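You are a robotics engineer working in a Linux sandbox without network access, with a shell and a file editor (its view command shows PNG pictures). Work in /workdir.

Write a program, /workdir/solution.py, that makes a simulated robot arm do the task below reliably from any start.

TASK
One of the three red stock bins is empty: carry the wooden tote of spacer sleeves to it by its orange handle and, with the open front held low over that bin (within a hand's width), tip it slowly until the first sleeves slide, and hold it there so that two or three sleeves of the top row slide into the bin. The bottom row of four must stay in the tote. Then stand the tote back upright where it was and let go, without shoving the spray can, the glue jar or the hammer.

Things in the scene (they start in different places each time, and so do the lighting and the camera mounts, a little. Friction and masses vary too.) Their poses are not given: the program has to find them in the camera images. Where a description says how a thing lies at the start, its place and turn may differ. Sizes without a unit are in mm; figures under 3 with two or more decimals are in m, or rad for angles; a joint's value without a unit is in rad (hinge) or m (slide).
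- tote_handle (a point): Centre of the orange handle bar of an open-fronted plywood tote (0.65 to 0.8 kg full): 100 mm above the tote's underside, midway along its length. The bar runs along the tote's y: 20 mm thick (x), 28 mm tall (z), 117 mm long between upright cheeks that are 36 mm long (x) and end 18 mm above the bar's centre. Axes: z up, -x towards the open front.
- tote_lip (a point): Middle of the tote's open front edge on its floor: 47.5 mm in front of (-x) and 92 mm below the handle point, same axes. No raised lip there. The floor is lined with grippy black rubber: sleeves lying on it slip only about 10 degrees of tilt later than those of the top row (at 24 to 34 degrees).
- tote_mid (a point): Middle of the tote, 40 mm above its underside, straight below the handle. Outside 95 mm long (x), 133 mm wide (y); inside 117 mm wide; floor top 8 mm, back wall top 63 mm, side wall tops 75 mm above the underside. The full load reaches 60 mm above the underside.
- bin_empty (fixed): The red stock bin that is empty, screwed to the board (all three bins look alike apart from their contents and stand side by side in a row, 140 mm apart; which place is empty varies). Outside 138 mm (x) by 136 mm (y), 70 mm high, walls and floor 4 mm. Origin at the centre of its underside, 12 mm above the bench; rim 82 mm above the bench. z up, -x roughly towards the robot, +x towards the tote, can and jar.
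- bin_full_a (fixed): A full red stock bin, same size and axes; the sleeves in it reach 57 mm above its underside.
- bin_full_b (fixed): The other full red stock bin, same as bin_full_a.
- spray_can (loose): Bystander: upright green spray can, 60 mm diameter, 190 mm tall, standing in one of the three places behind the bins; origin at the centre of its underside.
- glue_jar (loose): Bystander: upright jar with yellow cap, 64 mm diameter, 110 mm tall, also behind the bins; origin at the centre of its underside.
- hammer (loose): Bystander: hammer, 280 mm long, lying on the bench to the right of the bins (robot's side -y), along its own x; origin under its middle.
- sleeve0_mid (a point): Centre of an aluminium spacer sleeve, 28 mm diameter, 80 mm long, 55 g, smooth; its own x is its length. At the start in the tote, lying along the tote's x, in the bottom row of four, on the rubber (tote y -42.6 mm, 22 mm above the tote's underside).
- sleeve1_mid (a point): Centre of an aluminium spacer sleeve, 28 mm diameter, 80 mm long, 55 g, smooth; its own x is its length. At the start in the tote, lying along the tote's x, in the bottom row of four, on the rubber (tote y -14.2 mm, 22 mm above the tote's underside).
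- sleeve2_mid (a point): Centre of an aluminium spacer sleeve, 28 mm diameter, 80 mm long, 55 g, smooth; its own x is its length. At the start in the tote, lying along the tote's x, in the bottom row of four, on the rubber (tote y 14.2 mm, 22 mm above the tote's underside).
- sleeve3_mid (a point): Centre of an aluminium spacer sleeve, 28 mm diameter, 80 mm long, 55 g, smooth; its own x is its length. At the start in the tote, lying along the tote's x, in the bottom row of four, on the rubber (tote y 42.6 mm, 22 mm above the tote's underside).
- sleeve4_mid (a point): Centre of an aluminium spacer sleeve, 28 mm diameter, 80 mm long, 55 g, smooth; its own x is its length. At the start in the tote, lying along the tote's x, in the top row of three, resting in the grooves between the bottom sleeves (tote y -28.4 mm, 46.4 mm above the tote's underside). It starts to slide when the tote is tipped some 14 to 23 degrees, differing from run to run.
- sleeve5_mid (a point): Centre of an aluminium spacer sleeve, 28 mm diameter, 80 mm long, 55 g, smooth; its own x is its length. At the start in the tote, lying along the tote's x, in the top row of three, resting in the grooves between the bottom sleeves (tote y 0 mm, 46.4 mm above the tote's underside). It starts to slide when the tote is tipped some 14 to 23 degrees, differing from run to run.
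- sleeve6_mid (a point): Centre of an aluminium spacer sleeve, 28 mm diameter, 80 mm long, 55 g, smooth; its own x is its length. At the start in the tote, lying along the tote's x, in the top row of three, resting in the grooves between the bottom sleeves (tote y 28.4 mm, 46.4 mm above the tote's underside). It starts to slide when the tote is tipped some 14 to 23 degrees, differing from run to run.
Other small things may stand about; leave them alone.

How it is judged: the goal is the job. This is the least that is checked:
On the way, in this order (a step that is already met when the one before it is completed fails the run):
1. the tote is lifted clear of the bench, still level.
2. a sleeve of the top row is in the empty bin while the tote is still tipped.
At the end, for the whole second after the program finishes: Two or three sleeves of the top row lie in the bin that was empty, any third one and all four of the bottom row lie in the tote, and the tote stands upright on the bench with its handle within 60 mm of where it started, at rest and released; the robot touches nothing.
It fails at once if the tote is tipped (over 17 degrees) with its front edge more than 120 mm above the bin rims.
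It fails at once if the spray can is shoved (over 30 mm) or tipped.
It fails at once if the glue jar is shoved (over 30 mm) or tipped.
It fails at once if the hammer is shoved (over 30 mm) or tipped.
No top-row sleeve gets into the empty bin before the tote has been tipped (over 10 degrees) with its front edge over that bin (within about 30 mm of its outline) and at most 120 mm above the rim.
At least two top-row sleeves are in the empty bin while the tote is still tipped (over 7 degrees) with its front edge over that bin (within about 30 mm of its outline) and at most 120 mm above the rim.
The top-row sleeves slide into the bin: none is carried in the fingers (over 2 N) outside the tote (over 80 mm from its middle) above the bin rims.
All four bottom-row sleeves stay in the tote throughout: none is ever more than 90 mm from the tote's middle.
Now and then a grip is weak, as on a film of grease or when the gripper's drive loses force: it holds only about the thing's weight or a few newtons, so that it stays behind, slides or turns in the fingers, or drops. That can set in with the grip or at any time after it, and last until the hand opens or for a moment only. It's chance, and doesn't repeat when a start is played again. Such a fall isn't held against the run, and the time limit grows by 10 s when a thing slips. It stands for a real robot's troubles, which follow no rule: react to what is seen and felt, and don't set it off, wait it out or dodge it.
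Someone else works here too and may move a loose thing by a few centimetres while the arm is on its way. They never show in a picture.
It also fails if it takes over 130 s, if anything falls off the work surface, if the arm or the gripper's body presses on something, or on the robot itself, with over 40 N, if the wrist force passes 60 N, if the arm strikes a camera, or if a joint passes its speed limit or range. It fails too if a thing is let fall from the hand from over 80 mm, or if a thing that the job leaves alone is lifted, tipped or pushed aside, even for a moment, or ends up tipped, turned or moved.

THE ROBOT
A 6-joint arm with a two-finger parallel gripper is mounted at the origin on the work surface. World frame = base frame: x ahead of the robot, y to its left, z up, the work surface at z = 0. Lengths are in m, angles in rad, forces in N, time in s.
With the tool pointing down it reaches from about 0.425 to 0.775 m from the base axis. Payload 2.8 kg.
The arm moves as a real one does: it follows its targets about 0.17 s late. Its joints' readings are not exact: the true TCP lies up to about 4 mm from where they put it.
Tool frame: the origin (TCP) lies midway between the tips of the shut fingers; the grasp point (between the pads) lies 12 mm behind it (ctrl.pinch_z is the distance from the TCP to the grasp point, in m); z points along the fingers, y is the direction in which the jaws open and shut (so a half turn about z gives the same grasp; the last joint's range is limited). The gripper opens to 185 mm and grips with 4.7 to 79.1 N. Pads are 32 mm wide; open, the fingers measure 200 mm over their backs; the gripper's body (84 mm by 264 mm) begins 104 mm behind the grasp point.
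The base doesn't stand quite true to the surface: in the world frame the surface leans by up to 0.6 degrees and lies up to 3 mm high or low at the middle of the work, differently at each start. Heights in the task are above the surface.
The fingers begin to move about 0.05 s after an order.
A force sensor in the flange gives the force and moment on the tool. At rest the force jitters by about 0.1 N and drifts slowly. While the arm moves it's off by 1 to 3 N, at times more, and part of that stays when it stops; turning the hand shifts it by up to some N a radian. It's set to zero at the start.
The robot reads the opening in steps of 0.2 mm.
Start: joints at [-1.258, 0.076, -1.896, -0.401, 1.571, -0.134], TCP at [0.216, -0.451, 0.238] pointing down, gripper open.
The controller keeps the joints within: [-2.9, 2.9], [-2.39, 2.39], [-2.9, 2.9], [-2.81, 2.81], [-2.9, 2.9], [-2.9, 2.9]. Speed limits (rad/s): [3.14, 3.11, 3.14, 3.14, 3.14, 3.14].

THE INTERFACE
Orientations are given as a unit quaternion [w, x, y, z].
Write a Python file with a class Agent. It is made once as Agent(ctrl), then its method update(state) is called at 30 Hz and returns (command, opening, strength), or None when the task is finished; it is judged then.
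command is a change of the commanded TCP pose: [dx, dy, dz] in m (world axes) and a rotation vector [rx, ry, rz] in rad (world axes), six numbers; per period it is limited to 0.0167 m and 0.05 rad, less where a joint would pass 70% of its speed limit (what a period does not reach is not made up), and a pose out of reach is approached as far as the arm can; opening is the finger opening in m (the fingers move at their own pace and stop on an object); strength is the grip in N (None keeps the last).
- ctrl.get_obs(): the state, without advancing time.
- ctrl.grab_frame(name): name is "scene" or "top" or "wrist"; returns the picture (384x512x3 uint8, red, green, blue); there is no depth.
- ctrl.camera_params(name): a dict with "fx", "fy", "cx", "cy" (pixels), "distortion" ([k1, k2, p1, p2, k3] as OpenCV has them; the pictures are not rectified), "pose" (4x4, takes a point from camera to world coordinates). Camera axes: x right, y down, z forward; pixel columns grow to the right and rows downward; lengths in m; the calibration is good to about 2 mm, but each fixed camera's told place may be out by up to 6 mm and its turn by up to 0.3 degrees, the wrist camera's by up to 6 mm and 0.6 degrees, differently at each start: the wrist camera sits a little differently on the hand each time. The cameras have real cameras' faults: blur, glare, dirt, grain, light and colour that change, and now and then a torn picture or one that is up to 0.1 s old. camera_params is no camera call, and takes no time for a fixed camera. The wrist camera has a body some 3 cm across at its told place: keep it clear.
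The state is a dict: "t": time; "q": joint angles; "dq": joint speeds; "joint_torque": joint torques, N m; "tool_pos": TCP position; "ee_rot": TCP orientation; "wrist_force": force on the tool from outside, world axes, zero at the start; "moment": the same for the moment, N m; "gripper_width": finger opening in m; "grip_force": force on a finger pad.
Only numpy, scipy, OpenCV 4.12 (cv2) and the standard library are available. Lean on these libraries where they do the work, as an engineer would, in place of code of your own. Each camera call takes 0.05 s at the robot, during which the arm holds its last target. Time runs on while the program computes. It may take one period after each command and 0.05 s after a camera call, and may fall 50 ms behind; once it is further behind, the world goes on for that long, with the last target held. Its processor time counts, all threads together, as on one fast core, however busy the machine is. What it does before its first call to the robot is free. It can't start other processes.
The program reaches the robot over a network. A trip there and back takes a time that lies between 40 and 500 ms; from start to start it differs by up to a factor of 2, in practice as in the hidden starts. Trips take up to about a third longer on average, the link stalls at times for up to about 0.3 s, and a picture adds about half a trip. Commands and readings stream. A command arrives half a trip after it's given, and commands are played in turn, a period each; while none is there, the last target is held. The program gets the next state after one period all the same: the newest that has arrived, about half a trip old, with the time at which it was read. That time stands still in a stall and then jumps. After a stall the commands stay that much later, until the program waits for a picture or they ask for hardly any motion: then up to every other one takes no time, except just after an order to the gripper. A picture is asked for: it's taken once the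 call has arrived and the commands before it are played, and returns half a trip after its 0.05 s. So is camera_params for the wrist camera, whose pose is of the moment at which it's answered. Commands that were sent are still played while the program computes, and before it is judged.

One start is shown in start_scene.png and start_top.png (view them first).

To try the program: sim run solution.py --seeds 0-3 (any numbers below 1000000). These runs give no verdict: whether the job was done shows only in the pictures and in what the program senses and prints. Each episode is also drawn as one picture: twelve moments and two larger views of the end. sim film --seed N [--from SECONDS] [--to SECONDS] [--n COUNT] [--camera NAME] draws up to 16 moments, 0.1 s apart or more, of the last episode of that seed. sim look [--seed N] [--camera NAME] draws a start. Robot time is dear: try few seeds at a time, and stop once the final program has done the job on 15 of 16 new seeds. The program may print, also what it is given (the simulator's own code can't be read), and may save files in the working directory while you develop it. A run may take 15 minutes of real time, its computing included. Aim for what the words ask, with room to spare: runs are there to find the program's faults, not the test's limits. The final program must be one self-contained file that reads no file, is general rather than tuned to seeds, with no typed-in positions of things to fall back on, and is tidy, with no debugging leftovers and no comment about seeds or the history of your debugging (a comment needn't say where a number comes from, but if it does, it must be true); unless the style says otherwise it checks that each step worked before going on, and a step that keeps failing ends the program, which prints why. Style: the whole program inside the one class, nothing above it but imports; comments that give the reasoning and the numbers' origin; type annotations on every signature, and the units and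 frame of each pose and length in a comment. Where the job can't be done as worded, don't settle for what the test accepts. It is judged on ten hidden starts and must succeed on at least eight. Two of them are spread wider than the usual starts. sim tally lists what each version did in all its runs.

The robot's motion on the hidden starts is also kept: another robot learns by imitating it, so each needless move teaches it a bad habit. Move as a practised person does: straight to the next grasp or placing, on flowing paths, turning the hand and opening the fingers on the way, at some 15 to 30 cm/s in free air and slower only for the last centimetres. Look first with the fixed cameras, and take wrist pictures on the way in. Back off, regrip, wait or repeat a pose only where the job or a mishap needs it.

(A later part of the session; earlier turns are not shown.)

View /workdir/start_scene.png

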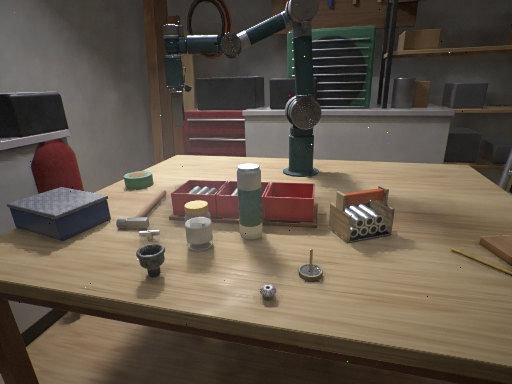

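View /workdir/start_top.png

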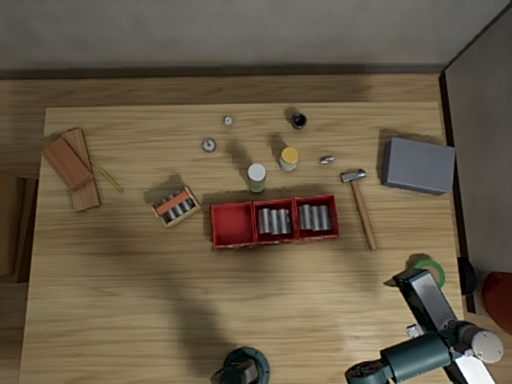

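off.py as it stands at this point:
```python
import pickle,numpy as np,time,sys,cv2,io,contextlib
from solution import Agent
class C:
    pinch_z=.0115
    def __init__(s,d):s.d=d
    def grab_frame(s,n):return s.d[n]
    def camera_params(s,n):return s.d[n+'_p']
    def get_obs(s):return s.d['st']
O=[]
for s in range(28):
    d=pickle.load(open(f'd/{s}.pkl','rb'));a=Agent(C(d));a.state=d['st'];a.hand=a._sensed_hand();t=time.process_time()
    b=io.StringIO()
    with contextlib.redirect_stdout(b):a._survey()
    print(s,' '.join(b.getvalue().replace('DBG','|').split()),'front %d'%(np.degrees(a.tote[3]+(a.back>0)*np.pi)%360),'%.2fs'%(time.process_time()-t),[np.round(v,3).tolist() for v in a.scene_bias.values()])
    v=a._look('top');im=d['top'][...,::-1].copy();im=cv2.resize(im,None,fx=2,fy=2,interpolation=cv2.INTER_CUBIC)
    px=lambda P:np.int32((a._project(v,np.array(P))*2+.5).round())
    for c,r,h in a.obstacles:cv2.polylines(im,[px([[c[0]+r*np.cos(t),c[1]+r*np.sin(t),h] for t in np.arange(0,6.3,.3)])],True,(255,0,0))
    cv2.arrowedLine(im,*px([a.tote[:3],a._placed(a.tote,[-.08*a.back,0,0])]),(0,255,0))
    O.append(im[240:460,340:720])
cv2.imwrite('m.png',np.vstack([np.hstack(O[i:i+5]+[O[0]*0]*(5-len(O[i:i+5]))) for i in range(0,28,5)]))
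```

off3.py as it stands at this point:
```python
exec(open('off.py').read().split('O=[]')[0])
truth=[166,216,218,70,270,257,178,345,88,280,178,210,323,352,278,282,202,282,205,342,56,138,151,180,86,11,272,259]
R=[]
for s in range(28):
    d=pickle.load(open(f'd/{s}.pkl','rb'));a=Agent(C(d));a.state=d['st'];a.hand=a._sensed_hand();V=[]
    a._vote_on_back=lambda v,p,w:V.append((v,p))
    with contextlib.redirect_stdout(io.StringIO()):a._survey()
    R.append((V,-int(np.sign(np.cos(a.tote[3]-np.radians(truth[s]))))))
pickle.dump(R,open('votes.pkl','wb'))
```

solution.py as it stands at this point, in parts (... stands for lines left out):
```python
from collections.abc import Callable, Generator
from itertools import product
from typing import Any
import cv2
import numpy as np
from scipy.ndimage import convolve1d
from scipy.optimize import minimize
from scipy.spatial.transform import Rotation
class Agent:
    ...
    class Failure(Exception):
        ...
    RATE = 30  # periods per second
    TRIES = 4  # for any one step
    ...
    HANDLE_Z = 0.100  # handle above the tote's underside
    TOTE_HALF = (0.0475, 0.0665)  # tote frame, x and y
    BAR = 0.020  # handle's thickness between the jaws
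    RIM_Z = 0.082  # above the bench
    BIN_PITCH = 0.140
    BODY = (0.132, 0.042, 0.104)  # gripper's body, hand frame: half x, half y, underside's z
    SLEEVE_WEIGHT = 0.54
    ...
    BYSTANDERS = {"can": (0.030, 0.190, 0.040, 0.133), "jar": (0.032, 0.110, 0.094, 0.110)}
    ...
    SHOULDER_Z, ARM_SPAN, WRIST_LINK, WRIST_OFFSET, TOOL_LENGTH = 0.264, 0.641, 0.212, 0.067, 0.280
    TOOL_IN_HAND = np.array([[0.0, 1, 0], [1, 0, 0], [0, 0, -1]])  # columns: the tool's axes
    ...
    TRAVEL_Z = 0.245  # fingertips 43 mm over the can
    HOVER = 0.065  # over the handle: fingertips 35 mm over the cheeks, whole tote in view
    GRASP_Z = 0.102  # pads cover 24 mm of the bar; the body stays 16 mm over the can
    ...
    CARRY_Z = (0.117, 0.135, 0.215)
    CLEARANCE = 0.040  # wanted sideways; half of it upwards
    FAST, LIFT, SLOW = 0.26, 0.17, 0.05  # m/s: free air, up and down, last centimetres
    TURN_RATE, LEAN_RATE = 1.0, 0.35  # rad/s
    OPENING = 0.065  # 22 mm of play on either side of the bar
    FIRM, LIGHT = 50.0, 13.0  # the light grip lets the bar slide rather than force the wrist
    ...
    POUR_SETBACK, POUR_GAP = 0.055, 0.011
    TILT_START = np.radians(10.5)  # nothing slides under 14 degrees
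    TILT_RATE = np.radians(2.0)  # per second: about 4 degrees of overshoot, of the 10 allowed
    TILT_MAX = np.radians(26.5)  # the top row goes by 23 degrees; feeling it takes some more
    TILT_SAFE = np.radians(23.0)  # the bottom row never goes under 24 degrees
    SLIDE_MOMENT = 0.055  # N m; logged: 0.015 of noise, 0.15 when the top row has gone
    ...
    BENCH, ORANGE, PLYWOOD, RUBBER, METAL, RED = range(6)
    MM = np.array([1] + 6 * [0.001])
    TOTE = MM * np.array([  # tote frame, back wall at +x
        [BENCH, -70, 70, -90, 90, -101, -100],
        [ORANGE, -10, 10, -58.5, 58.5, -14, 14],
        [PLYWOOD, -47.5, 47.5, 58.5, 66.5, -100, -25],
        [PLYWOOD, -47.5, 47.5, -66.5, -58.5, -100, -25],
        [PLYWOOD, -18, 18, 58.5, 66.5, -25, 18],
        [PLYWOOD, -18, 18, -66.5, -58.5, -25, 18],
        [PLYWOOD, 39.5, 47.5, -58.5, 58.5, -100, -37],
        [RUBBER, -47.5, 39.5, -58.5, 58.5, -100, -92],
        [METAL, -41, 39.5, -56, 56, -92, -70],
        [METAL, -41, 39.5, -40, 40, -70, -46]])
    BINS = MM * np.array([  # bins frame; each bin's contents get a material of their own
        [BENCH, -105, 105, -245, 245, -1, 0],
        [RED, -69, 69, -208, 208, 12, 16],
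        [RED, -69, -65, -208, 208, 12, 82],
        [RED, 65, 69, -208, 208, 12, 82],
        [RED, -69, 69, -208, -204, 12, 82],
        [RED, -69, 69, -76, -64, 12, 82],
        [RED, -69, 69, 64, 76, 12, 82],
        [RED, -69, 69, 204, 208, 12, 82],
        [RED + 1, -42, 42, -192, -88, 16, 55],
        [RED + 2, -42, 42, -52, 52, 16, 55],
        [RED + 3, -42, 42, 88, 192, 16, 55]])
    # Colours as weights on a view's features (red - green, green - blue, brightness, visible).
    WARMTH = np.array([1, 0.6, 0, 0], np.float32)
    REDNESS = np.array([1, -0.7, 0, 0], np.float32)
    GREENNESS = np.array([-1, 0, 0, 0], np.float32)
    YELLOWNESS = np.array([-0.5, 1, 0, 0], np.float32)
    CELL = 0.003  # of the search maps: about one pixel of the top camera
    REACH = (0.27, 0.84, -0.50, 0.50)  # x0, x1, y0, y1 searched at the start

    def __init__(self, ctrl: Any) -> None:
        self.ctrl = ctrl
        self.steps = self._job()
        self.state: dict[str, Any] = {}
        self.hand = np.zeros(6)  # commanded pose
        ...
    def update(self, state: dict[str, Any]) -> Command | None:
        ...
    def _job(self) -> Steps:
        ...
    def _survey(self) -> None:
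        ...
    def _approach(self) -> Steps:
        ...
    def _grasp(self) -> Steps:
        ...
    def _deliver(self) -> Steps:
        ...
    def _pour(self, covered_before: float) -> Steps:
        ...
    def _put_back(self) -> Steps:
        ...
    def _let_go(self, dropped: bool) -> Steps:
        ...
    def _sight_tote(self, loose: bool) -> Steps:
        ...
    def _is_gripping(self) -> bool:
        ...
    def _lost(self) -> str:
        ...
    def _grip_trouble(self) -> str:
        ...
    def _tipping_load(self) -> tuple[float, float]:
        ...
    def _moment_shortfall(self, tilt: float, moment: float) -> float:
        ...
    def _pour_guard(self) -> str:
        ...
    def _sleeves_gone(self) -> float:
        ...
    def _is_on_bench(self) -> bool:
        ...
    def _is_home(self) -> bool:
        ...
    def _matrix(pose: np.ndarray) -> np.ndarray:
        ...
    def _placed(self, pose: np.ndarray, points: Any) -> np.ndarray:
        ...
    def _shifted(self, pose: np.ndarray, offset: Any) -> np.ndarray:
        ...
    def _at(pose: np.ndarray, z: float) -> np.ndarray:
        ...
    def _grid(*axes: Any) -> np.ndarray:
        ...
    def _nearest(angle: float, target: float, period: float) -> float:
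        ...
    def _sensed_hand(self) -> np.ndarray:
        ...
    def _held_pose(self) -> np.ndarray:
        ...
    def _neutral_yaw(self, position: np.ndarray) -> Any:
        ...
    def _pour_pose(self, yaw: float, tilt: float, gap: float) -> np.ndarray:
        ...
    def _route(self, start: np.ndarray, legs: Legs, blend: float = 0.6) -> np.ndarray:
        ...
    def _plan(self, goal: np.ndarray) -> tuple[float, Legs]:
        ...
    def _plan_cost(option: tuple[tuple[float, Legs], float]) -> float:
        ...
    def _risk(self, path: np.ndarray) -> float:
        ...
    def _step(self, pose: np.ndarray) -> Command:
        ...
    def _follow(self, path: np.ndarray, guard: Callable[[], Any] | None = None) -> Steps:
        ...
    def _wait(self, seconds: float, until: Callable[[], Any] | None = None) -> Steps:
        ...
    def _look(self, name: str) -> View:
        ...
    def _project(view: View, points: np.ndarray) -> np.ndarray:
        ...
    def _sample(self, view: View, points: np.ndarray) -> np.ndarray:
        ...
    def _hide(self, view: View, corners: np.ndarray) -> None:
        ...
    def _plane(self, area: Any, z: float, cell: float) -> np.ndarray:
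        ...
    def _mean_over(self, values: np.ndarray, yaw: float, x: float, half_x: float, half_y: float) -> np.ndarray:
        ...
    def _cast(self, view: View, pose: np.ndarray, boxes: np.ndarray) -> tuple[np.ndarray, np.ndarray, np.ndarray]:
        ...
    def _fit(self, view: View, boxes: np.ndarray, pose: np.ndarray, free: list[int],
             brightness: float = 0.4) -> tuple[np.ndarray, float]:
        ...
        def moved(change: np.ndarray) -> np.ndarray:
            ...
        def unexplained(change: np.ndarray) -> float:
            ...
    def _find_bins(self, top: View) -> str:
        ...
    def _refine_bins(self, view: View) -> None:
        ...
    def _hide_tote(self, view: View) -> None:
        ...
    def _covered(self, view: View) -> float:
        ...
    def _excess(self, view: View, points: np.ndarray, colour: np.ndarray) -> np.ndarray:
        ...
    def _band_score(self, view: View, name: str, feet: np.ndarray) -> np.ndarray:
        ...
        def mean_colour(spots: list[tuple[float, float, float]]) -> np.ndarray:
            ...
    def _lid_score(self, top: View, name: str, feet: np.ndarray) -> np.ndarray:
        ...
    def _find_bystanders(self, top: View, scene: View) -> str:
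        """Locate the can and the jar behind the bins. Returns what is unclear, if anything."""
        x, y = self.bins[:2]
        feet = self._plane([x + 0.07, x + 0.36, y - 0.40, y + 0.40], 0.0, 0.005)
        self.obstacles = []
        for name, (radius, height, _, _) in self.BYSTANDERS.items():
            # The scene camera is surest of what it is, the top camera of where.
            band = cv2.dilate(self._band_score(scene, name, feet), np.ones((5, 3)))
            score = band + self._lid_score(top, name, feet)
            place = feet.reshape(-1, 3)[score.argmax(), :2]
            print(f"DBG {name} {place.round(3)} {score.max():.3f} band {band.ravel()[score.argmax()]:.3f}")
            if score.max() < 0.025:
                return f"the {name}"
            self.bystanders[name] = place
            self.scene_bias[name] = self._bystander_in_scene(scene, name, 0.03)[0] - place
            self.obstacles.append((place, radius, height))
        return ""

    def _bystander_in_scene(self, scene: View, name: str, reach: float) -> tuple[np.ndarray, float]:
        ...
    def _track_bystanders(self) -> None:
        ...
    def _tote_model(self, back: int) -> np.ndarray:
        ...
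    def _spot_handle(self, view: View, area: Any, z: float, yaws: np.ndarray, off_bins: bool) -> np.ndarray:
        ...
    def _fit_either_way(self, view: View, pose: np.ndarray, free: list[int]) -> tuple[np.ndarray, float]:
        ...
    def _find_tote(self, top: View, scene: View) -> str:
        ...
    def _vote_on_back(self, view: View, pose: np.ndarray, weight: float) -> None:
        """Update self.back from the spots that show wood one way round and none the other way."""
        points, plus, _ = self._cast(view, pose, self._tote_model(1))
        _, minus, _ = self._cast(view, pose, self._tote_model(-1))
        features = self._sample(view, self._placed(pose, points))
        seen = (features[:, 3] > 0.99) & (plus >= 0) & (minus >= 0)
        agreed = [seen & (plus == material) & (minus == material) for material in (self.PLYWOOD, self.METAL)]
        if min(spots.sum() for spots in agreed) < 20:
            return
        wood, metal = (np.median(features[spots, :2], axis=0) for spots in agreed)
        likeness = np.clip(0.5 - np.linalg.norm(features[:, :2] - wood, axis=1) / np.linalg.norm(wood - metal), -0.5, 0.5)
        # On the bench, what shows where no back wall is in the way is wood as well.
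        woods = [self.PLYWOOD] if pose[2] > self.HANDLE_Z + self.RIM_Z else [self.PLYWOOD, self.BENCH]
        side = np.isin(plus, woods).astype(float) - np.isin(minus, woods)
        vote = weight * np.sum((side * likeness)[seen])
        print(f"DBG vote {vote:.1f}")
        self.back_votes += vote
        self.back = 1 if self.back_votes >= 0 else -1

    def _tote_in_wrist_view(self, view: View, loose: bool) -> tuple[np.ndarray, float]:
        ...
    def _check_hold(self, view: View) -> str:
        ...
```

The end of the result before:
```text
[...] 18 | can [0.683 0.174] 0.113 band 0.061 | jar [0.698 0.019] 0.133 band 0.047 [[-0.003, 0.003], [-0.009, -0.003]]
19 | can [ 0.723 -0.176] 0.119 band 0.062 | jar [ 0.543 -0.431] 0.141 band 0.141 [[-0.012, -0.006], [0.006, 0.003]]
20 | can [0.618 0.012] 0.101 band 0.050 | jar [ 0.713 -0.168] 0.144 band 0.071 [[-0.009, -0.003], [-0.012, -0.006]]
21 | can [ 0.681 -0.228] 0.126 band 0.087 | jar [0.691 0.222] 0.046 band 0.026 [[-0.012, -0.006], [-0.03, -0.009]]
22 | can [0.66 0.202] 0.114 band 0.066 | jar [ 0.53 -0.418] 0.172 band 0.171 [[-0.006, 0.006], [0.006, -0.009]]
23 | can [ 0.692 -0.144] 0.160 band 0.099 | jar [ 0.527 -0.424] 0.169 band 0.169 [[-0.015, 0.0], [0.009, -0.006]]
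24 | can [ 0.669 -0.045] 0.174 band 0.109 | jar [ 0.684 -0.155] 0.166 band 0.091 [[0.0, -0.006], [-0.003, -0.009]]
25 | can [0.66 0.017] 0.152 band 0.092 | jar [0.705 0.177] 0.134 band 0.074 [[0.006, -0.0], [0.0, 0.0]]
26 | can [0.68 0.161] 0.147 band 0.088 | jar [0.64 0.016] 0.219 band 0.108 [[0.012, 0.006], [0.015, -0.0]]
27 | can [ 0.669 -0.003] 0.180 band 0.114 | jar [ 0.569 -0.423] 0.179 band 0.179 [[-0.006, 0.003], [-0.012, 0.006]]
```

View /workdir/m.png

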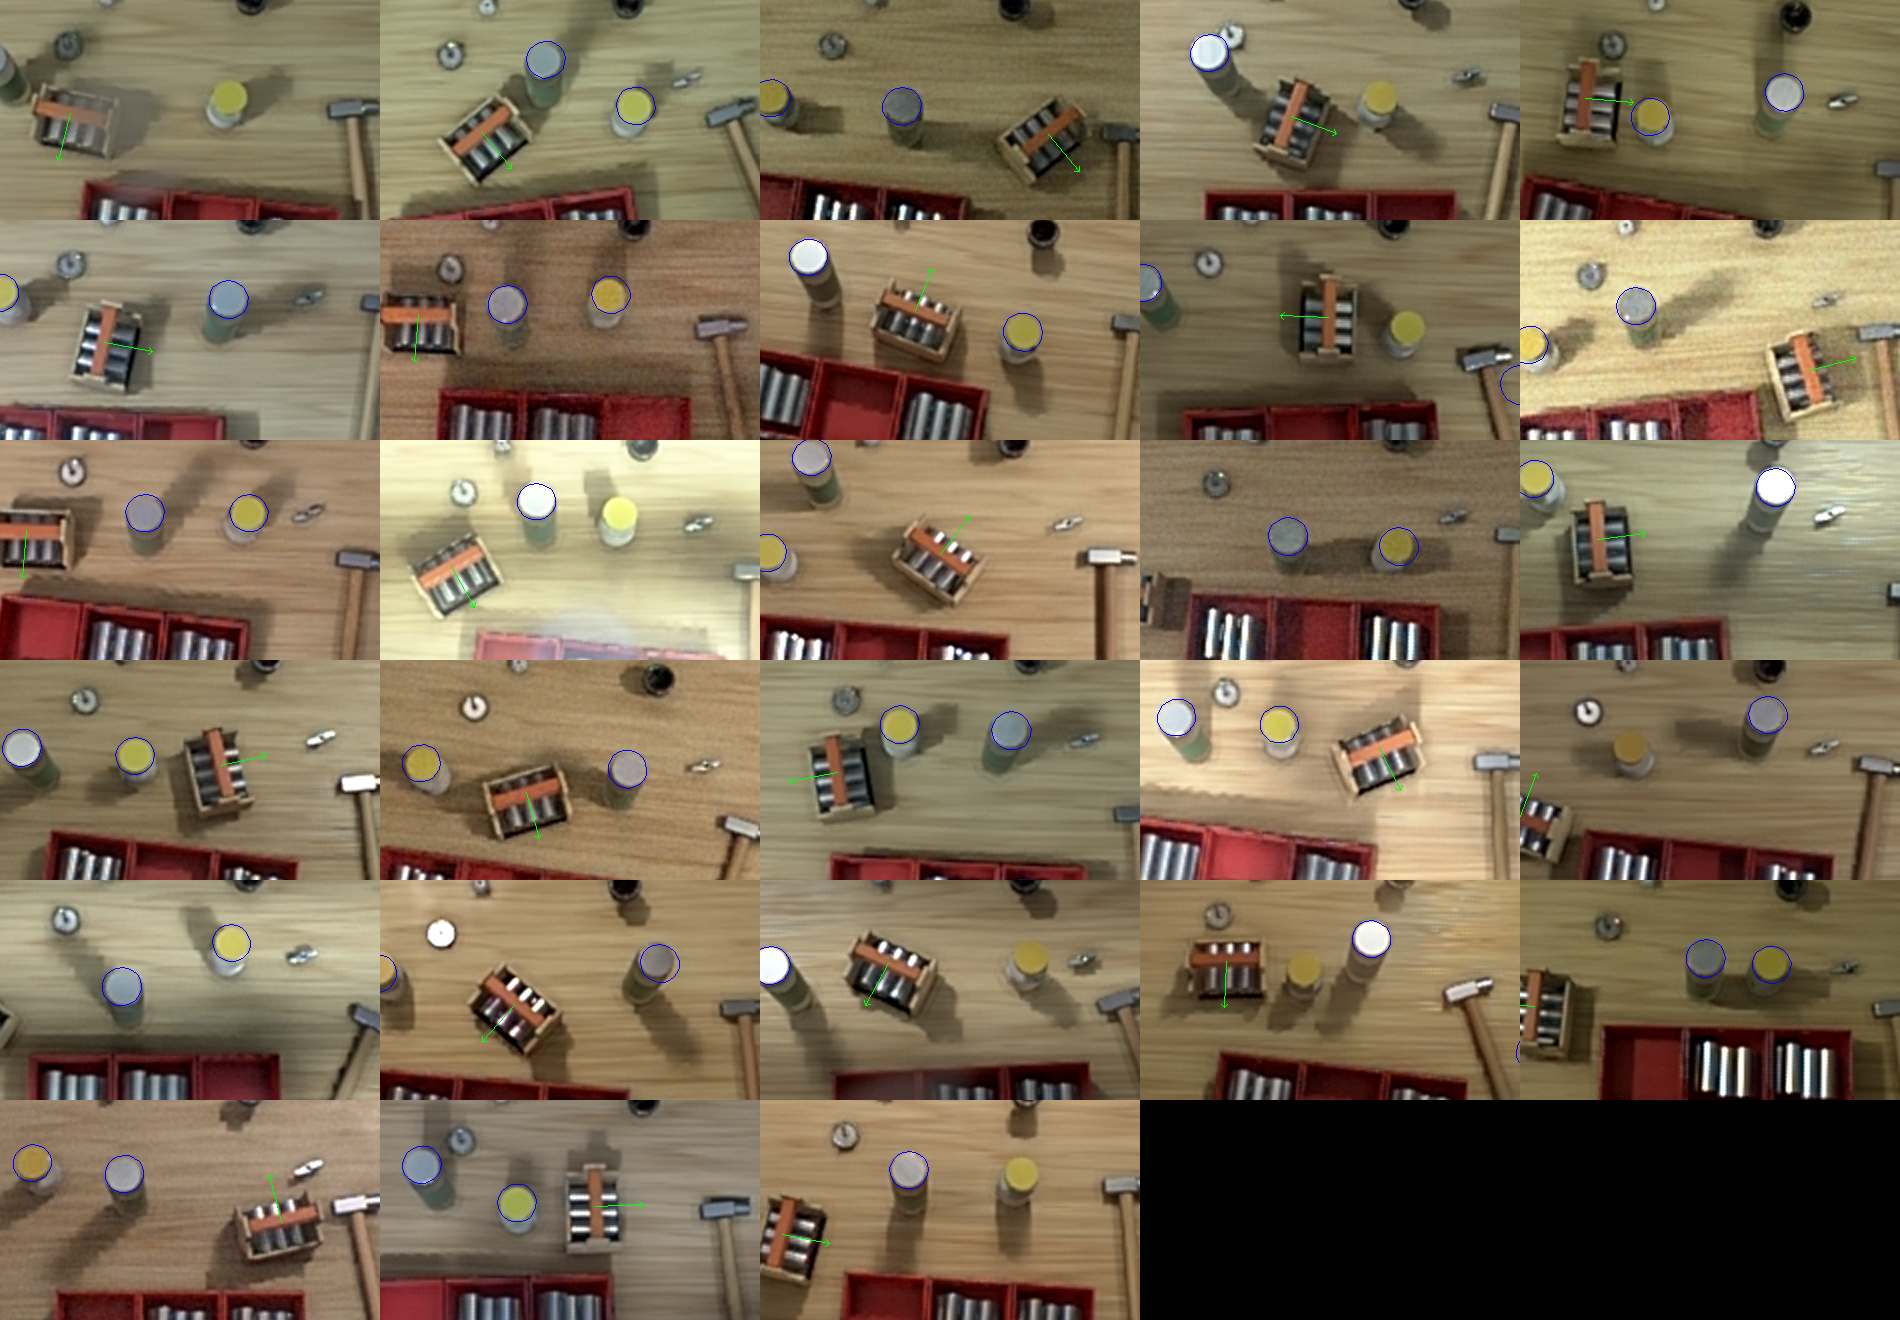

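```bash
cd /workdir; python3 - <<'E'
s=open('solution.py').read()
s=s.replace("score = band + self._lid_score(top, name, feet)","score = np.sqrt(np.maximum(band, 0) * np.maximum(self._lid_score(top, name, feet), 0))")
s=s.replace("# The scene camera is surest of what it is, the top camera of where.","# Both cameras must agree: each alone takes other things on the bench for these.")
s=s.replace("np.array([-1, 0, 0, 0], np.float32)","np.array([-1, 0.25, 0, 0], np.float32)")
s=s.replace("score.max() < 0.025:","score.max() < 0.012:")
s=s.replace("y - 0.40, y + 0.40","y - 0.36, y + 0.36")
s=s.replace('''            print(f"DBG {name} {place.round(3)} {score.max():.3f} band {band.ravel()[score.argmax()]:.3f}")''','''            print(f"DBG {name} {place.round(3)} {score.max():.3f} 2nd {score[np.linalg.norm(feet[...,:2]-place,axis=-1)>.06].max():.3f}")''')
open('solution.py','w').write(s)
E
OMP_NUM_THREADS=1 OPENBLAS_NUM_THREADS=1 python3 off.py | sed 's/| bins[^|]*//; s/| tote.*s \[/[/'
python3 off3.py
cat > off4.py <<'E'
exec(open('off.py').read().split('O=[]')[0])
R=pickle.load(open('votes.pkl','rb'));a=Agent(None)
def votes(view,pose):
    points,plus,_=a._cast(view,pose,a._tote_model(1));_,minus,_=a._cast(view,pose,a._tote_model(-1))
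    W=a._placed(pose,points);f=a._sample(view,W)
    seen=(f[:,3]>.99)&(plus>=0)&(minus>=0)
    ag=[seen&(plus==m)&(minus==m) for m in(a.PLYWOOD,a.METAL)]
    if min(s.sum() for s in ag)<20:return [0]*5
    wood,metal=(np.median(f[s,:2],0) for s in ag);d=wood-metal
    side=(np.isin(plus,[0,2]).astype(float)-np.isin(minus,[0,2]))*seen
    l0=np.clip((f[:,:2]-metal)@d/(d@d)-.6,-.5,.5)
    v2=dict(view,features=view['features'].copy());b=view['features'][...,2].copy()*10
    v2['features'][...,0]=cv2.morphologyEx(b,cv2.MORPH_BLACKHAT,np.ones((7,7)))
    v2['features'][...,1]=cv2.erode(b,np.ones((3,3)))
    g=a._sample(v2,W)
    l1=np.clip(.5-g[:,0]/.25,-.5,.5)
    l2=np.clip(.5+(g[:,1]-np.median(g[ag[0],1]))/.6,-.5,.5)
    return [side@l for l in(l0,l1,l2,np.minimum(l0,l1),(l0+l1+l2)/3)]
np.set_printoptions(linewidth=200,suppress=True)
for s,(V,t) in enumerate(R):
    x=t*np.array([votes(*v) for v in V]);print(s,*[np.int32(y) for y in x],np.int32(x.sum(0)))
E
python3 off4.py
```

```text
0 | can [ 0.7 -0.476] 0.048 2nd 0.036 | jar [ 0.66 -0.166] 0.070 2nd 0.023 [[-0.003, 0.003], [-0.03, -0.003]]
1 | can [ 0.703 -0.042] 0.065 2nd 0.016 | jar [ 0.643 -0.187] 0.088 2nd 0.017 [[0.012, -0.003], [0.006, -0.006]]
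2 | can [ 0.633 -0.01 ] 0.074 2nd 0.010 | jar [0.663 0.21 ] 0.072 2nd 0.018 [[-0.006, 0.0], [-0.018, 0.0]]
3 | can [0.693 0.126] 0.070 2nd 0.015 | jar [ 0.648 -0.149] 0.073 2nd 0.010 [[0.0, 0.006], [0.0, -0.003]]
4 | can [ 0.667 -0.178] 0.058 2nd 0.014 | jar [0.627 0.032] 0.051 2nd 0.015 [[-0.015, -0.009], [-0.012, -0.015]]
5 | can [ 0.662 -0.144] 0.084 2nd 0.017 | jar [0.702 0.226] 0.075 2nd 0.022 [[0.0, -0.003], [-0.03, 0.0]]
6 | can [0.67 0.007] 0.069 2nd 0.022 | jar [ 0.71 -0.158] 0.085 2nd 0.020 [[-0.006, -0.0], [-0.012, -0.006]]
7 | can [0.712 0.171] 0.081 2nd 0.014 | jar [ 0.652 -0.179] 0.088 2nd 0.013 [[-0.012, 0.003], [-0.018, -0.006]]
8 | can [0.691 0.198] 0.072 2nd 0.027 | jar [ 0.651 -0.222] 0.073 2nd 0.025 [[0.003, 0.006], [0.009, -0.003]]
9 | can [0.676 0.031] 0.066 2nd 0.014 | jar [0.641 0.216] 0.049 2nd 0.018 [[-0.009, -0.003], [-0.03, 0.003]]
10 | can [ 0.666 -0.02 ] 0.074 2nd 0.014 | jar [ 0.691 -0.19 ] 0.110 2nd 0.015 [[-0.009, 0.006], [-0.009, 0.0]]
11 | can [ 0.697 -0.016] 0.045 2nd 0.018 | jar [ 0.702 -0.156] 0.071 2nd 0.026 [[0.009, -0.006], [0.0, -0.006]]
12 | can [0.769 0.134] 0.067 2nd 0.018 | jar [0.634 0.214] 0.081 2nd 0.021 [[0.0, 0.0], [-0.003, -0.003]]
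13 | can [ 0.645 -0.012] 0.086 2nd 0.016 | jar [ 0.645 -0.192] 0.088 2nd 0.019 [[-0.012, 0.0], [-0.015, -0.003]]
14 | can [ 0.707 -0.18 ] 0.044 2nd 0.016 | jar [0.737 0.21 ] 0.079 2nd 0.009 [[0.0, -0.006], [-0.009, -0.003]]
15 | can [0.642 0.197] 0.079 2nd 0.020 | jar [0.652 0.027] 0.090 2nd 0.021 [[-0.003, -0.003], [0.0, -0.009]]
16 | can [ 0.646 -0.155] 0.045 2nd 0.011 | jar [0.641 0.18 ] 0.079 2nd 0.006 [[0.009, 0.006], [-0.015, 0.006]]
17 | can [ 0.675 -0.15 ] 0.069 2nd 0.026 | jar [0.705 0.025] 0.087 2nd 0.022 [[0.009, -0.003], [-0.009, -0.009]]
18 | can [0.683 0.174] 0.055 2nd 0.015 | jar [0.698 0.019] 0.064 2nd 0.010 [[-0.006, 0.003], [-0.009, -0.003]]
19 | can [ 0.723 -0.171] 0.061 2nd 0.015 | jar [0.688 0.044] 0.049 2nd 0.012 [[-0.012, -0.012], [-0.021, -0.012]]
20 | can [0.618 0.012] 0.053 2nd 0.017 | jar [ 0.713 -0.168] 0.072 2nd 0.010 [[-0.009, -0.003], [-0.012, -0.006]]
21 | can [ 0.686 -0.223] 0.060 2nd 0.015 | jar [0.691 0.222] 0.023 2nd 0.015 [[-0.018, -0.012], [-0.03, -0.009]]
22 | can [0.66 0.202] 0.058 2nd 0.017 | jar [ 0.69 -0.203] 0.078 2nd 0.021 [[-0.006, 0.006], [-0.003, -0.003]]
23 | can [ 0.692 -0.144] 0.080 2nd 0.014 | jar [ 0.657 -0.039] 0.065 2nd 0.004 [[-0.015, 0.0], [-0.018, 0.006]]
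24 | can [ 0.669 -0.045] 0.085 2nd 0.034 | jar [ 0.684 -0.155] 0.083 2nd 0.018 [[0.003, -0.003], [-0.003, -0.009]]
25 | can [0.66 0.017] 0.076 2nd 0.012 | jar [0.705 0.177] 0.067 2nd 0.018 [[0.006, -0.0], [0.0, 0.0]]
26 | can [0.68 0.161] 0.074 2nd 0.023 | jar [0.64 0.016] 0.110 2nd 0.021 [[0.012, 0.006], [0.015, -0.0]]
27 | can [ 0.669 -0.003] 0.089 2nd 0.012 | jar [ 0.689 -0.188] 0.080 2nd 0.013 [[-0.006, 0.003], [-0.003, 0.0]]
0 [-15  61  31  73  25] [234 178 152 163 188] [218 240 183 237 214]
1 [ 7 61 63 69 44] [245 203 261 184 237] [252 265 325 254 281]
2 [11 15 26 14 17] [282 247 328 203 286] [294 263 355 218 304]
3 [ 9 21 22  5 17] [-53  26  91  58  21] [-43  47 114  63  39]
4 [11 73 78 77 54] [0 0 2 0 1] [12 73 81 77 55]
5 [21 54 61 60 45] [35 65 97 29 66] [ 56 120 159  89 112]
6 [ 64  85  41 103  63] [284 225 278 194 262] [349 311 319 298 326]
7 [60 46 12 36 39] [100  59 151 161 103] [161 105 163 197 143]
8 [14 38 51 23 35] [11 29  6 66 16] [26 68 58 89 51]
9 [ -5  37  36 -15  22] [ 1 83 91  0 58] [ -4 121 127 -14  81]
10 [ 4 87 69 98 53] [306 222 282 199 270] [310 310 351 297 324]
11 [40 59 21 77 40] [255 190 224 165 223] [296 250 246 243 264]
12 [45 21 -1 10 21] [ 67  39 -29  97  25] [113  60 -30 107  47]
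13 [-10   9  52 -18  17] [-69  97 116 224  48] [-79 106 169 205  65]
14 [26 58  3 47 29] [ 1 -1 -2  1  0] [28 56  0 49 28]
15 [-8 40 40 -8 24] [12 30 25 12 22] [ 4 70 66  3 46]
16 [12 71 56 84 46] [339 269 344 256 317] [351 340 401 340 364]
17 [10 47 53 45 37] [-1 20  9 19  9] [ 9 68 62 65 46]
18 [-11  61  58  65  36] [330 289 350 252 323] [319 351 409 318 360]
19 [16  3  2 -3  7] [113  72  90 224  92] [129  76  93 220  99]
20 [38 41 45 21 41] [10 21 67 59 33] [ 49  62 113  80  75]
21 [ 6 46 46 44 33] [124  78  49  71  84] [131 124  96 116 117]
22 [ 8 62 68 65 46] [163 128 128 115 139] [172 190 196 180 186]
23 [-24 103 125 117  68] [280 252 322 213 285] [256 355 448 330 353]
24 [49 74 54 25 59] [ 0  0 -1  0  0] [49 74 52 26 58]
25 [ 26   0   4 -23  10] [ 255  -19 -230  258    1] [ 282  -19 -226  235   12]
26 [25 31 36  8 31] [27 71 92 26 63] [ 52 103 128  35  95]
27 [-42  81  80  84  39] [26 19  0 15 15] [-16 101  80  99  55]
```

```bash
cd /workdir; python3 - <<'E'
s=open('solution.py').read()
s=s.replace("np.array([-1, 0.25, 0, 0], np.float32)","np.array([-1, 0.6, 0, 0], np.float32)")
s=s.replace('''        x, y = self.bins[:2]
        feet = self._plane([x + 0.07, x + 0.36, y - 0.36, y + 0.36], 0.0, 0.005)''','''        feet = self._plane([self.bins[0] + 0.07, *self.REACH[1:]], 0.0, 0.005)''')
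s=s.replace("REACH = (0.27, 0.84, -0.50, 0.50)","REACH = (0.27, 0.84, -0.45, 0.45)")
a=s.index("        wood, metal = (np.median");b=s.index("        # On the bench, what shows")
s=s[:a]+'''        wood, metal = (np.median(features[spots, :2], axis=0) for spots in agreed)
        # Wood is warmer than metal, and lacks the open side's thin dark marks: rubber and bores.
        colour = 0.4 - np.linalg.norm(features[:, :2] - wood, axis=1) / np.linalg.norm(wood - metal)
        marks = dict(view, features=cv2.morphologyEx(view["features"], cv2.MORPH_BLACKHAT, np.ones((7, 7))))
        plain = 0.5 - self._sample(marks, self._placed(pose, points))[:, 2] / 0.025
        likeness = np.clip([plain, np.minimum(plain, colour)], -0.5, 0.5).sum(axis=0)
'''+s[b:]
open('solution.py','w').write(s)
E
OMP_NUM_THREADS=1 OPENBLAS_NUM_THREADS=1 python3 off.py | sed 's/| bins[^|]*//; s/| tote[^|]*//' | cut -c1-130
cat > mk.py <<'E'
import sys
s=open('solution.py').read()
s+='''

import pickle,os
_A=Agent
class _C:
    def __init__(s,c,a): s.c=c;s.a=a;s.pinch_z=c.pinch_z;s.pp={}
    def get_obs(s): return s.c.get_obs()
    def camera_params(s,n): s.pp[n]=s.c.camera_params(n);return s.pp[n]
    def grab_frame(s,n):
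        im=s.c.grab_frame(n);s.a.P.append((n,s.a.tag(),im,None,s.c.get_obs(),{k:np.copy(getattr(s.a,k)) for k in('tote','bins','held','back','empty','hand')}));return im
class Agent(_A):
    def __init__(s,c): s.L=[];s.P=[];super().__init__(_C(c,s))
    def tag(s):
        g=s.steps;n=[]
        while g is not None and hasattr(g,'gi_code'): n.append(g.gi_code.co_name);g=g.gi_yieldfrom
        return '/'.join(x[1:] for x in n[1:])
    def update(s,st):
        try: r=super().update(st)
        except Exception:
            import traceback;print(traceback.format_exc());r=None
        s.L.append(dict(st,h=s.hand.copy(),tag=s.tag()))
        if r is None:
            n='%d_%d'%(s.bins[0]*1e4,os.getpid());print('LOG',n);pickle.dump((s.L,s.P,s.ctrl.pp,s.trace),open(f'/workdir/logs/{n}.pkl','wb'))
        return r
'''
if len(sys.argv)>1: s+=open(sys.argv[1]).read()
open('dev.py','w').write(s)
E
cat > go.sh <<'E'
#!/bin/bash
python3 mk.py $2; sim run dev.py --seeds $1 > last.log 2>&1; cat last.log >> all.log
python3 - <<'F'
import re,os
for b in re.split(r'(?=^seed \d+:)',open('last.log').read(),flags=re.M):
    m=re.match(r'seed (\d+):.*LOG (\S+)',b,re.S)
    if m: os.rename(f'logs/{m[2]}.pkl',f'logs/s{m[1]}.pkl')
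F
grep -v -e 'LOG ' -e 'printed:' -e 'drawn' last.log | sed 's/(forces smoothed[^)]*)//'
E
chmod +x go.sh
```

```text
0 | can [0.695 0.22 ] 0.047 2nd 0.017 | jar [ 0.66 -0.165] 0.070 2nd 0.025 | vote 136.0 | vote 175.7 front 166 1.04s [[-0.021, 0.0
1 | can [ 0.703 -0.04 ] 0.068 2nd 0.034 | jar [ 0.643 -0.185] 0.088 2nd 0.017 | vote -131.7 | vote -274.1 front 216 0.97s [[0.012,
2 | can [ 0.633 -0.01 ] 0.077 2nd 0.027 | jar [0.663 0.21 ] 0.072 2nd 0.024 | vote -29.8 | vote -393.4 front 219 0.87s [[-0.006, 0
3 | can [0.693 0.125] 0.071 2nd 0.030 | jar [ 0.648 -0.15 ] 0.073 2nd 0.013 | vote 24.9 | vote 85.1 front 70 0.70s [[0.0, 0.009], 
4 | can [ 0.667 -0.18 ] 0.061 2nd 0.015 | jar [0.627 0.03 ] 0.050 2nd 0.022 | vote -149.8 | vote 0.0 front 270 0.89s [[-0.015, -0.
5 | can [ 0.662 -0.145] 0.088 2nd 0.036 | jar [0.702 0.225] 0.075 2nd 0.022 | vote -113.7 | vote -93.0 front 257 1.03s [[0.0, -0.0
6 | can [0.67 0.01] 0.069 2nd 0.017 | jar [ 0.71 -0.155] 0.084 2nd 0.020 | vote 191.5 | vote 303.5 front 178 1.06s [[-0.006, -0.0]
7 | can [0.712 0.17 ] 0.083 2nd 0.020 | jar [ 0.652 -0.18 ] 0.088 2nd 0.013 | vote -4.3 | vote -221.8 front 345 0.96s [[-0.012, 0.
8 | can [0.691 0.2 ] 0.073 2nd 0.026 | jar [ 0.651 -0.22 ] 0.074 2nd 0.025 | vote 61.7 | vote 97.3 front 88 0.85s [[0.003, 0.003],
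9 | can [0.681 0.03 ] 0.069 2nd 0.016 | jar [0.641 0.215] 0.049 2nd 0.029 | vote -12.6 | vote -80.6 front 280 0.97s [[-0.012, 0.0]
10 | can [ 0.666 -0.02 ] 0.077 2nd 0.018 | jar [ 0.691 -0.19 ] 0.109 2nd 0.014 | vote 186.0 | vote 271.1 front 178 0.97s [[-0.009,
11 | can [ 0.697 -0.015] 0.044 2nd 0.021 | jar [ 0.702 -0.155] 0.071 2nd 0.026 | vote -136.4 | vote -229.9 front 210 0.82s [[0.009
12 | can [0.769 0.135] 0.069 2nd 0.019 | jar [0.634 0.215] 0.081 2nd 0.021 | vote -14.2 | vote -138.1 front 323 0.70s [[0.0, 0.0],
13 | can [ 0.645 -0.01 ] 0.089 2nd 0.014 | jar [ 0.645 -0.19 ] 0.089 2nd 0.019 | vote 10.2 | vote -325.4 front 352 0.78s [[-0.012,
14 | can [ 0.707 -0.18 ] 0.044 2nd 0.042 | jar [0.737 0.21 ] 0.079 2nd 0.010 | vote -105.4 | vote 0.2 front 278 0.77s [[0.0, -0.00
15 | can [0.642 0.195] 0.082 2nd 0.028 | jar [0.652 0.025] 0.089 2nd 0.021 | vote -26.8 | vote -40.8 front 282 0.83s [[0.0, 0.0], 
16 | can [ 0.646 -0.155] 0.043 2nd 0.015 | jar [0.641 0.18 ] 0.079 2nd 0.011 | vote -155.0 | vote -342.4 front 202 0.79s [[0.006, 
17 | can [ 0.675 -0.15 ] 0.071 2nd 0.038 | jar [0.705 0.025] 0.086 2nd 0.019 | vote -90.7 | vote -39.9 front 282 0.86s [[0.009, -0
18 | can [0.683 0.175] 0.052 2nd 0.015 | jar [0.698 0.02 ] 0.064 2nd 0.012 | vote -128.0 | vote -370.5 front 205 0.72s [[-0.006, 0
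19 | can [ 0.723 -0.175] 0.065 2nd 0.018 | jar [0.688 0.045] 0.049 2nd 0.012 | vote 2.3 | vote -299.2 front 342 0.76s [[-0.012, -0
20 | can [0.614 0.01 ] 0.058 2nd 0.018 | jar [ 0.714 -0.17 ] 0.073 2nd 0.014 | vote 56.0 | vote 81.1 front 56 0.77s [[-0.003, -0.0
21 | can [ 0.686 -0.225] 0.062 2nd 0.020 | jar [0.691 0.22 ] 0.023 2nd 0.015 | vote 91.1 | vote 104.9 front 138 0.78s [[-0.018, -0
22 | can [0.66 0.2 ] 0.060 2nd 0.012 | jar [ 0.69 -0.205] 0.078 2nd 0.021 | vote 127.4 | vote 206.7 front 151 0.85s [[-0.003, 0.00
23 | can [ 0.692 -0.145] 0.084 2nd 0.014 | jar [ 0.657 -0.04 ] 0.065 2nd 0.004 | vote 221.2 | vote 420.3 front 180 0.85s [[-0.012,
24 | can [ 0.669 -0.045] 0.086 2nd 0.020 | jar [ 0.684 -0.155] 0.083 2nd 0.018 | vote 72.0 | vote -0.1 front 86 0.88s [[0.003, -0.
25 | can [0.66 0.02] 0.076 2nd 0.017 | jar [0.705 0.175] 0.066 2nd 0.018 | vote -25.7 | vote 250.8 front 11 0.87s [[0.006, -0.003]
26 | can [0.681 0.16 ] 0.077 2nd 0.029 | jar [0.641 0.015] 0.110 2nd 0.021 | vote -33.7 | vote -98.2 front 272 0.92s [[0.012, 0.00
27 | can [0.669 0. ] 0.090 2nd 0.015 | jar [ 0.689 -0.19 ] 0.081 2nd 0.013 | vote -165.9 | vote -14.8 front 259 0.89s [[-0.006, -0
```

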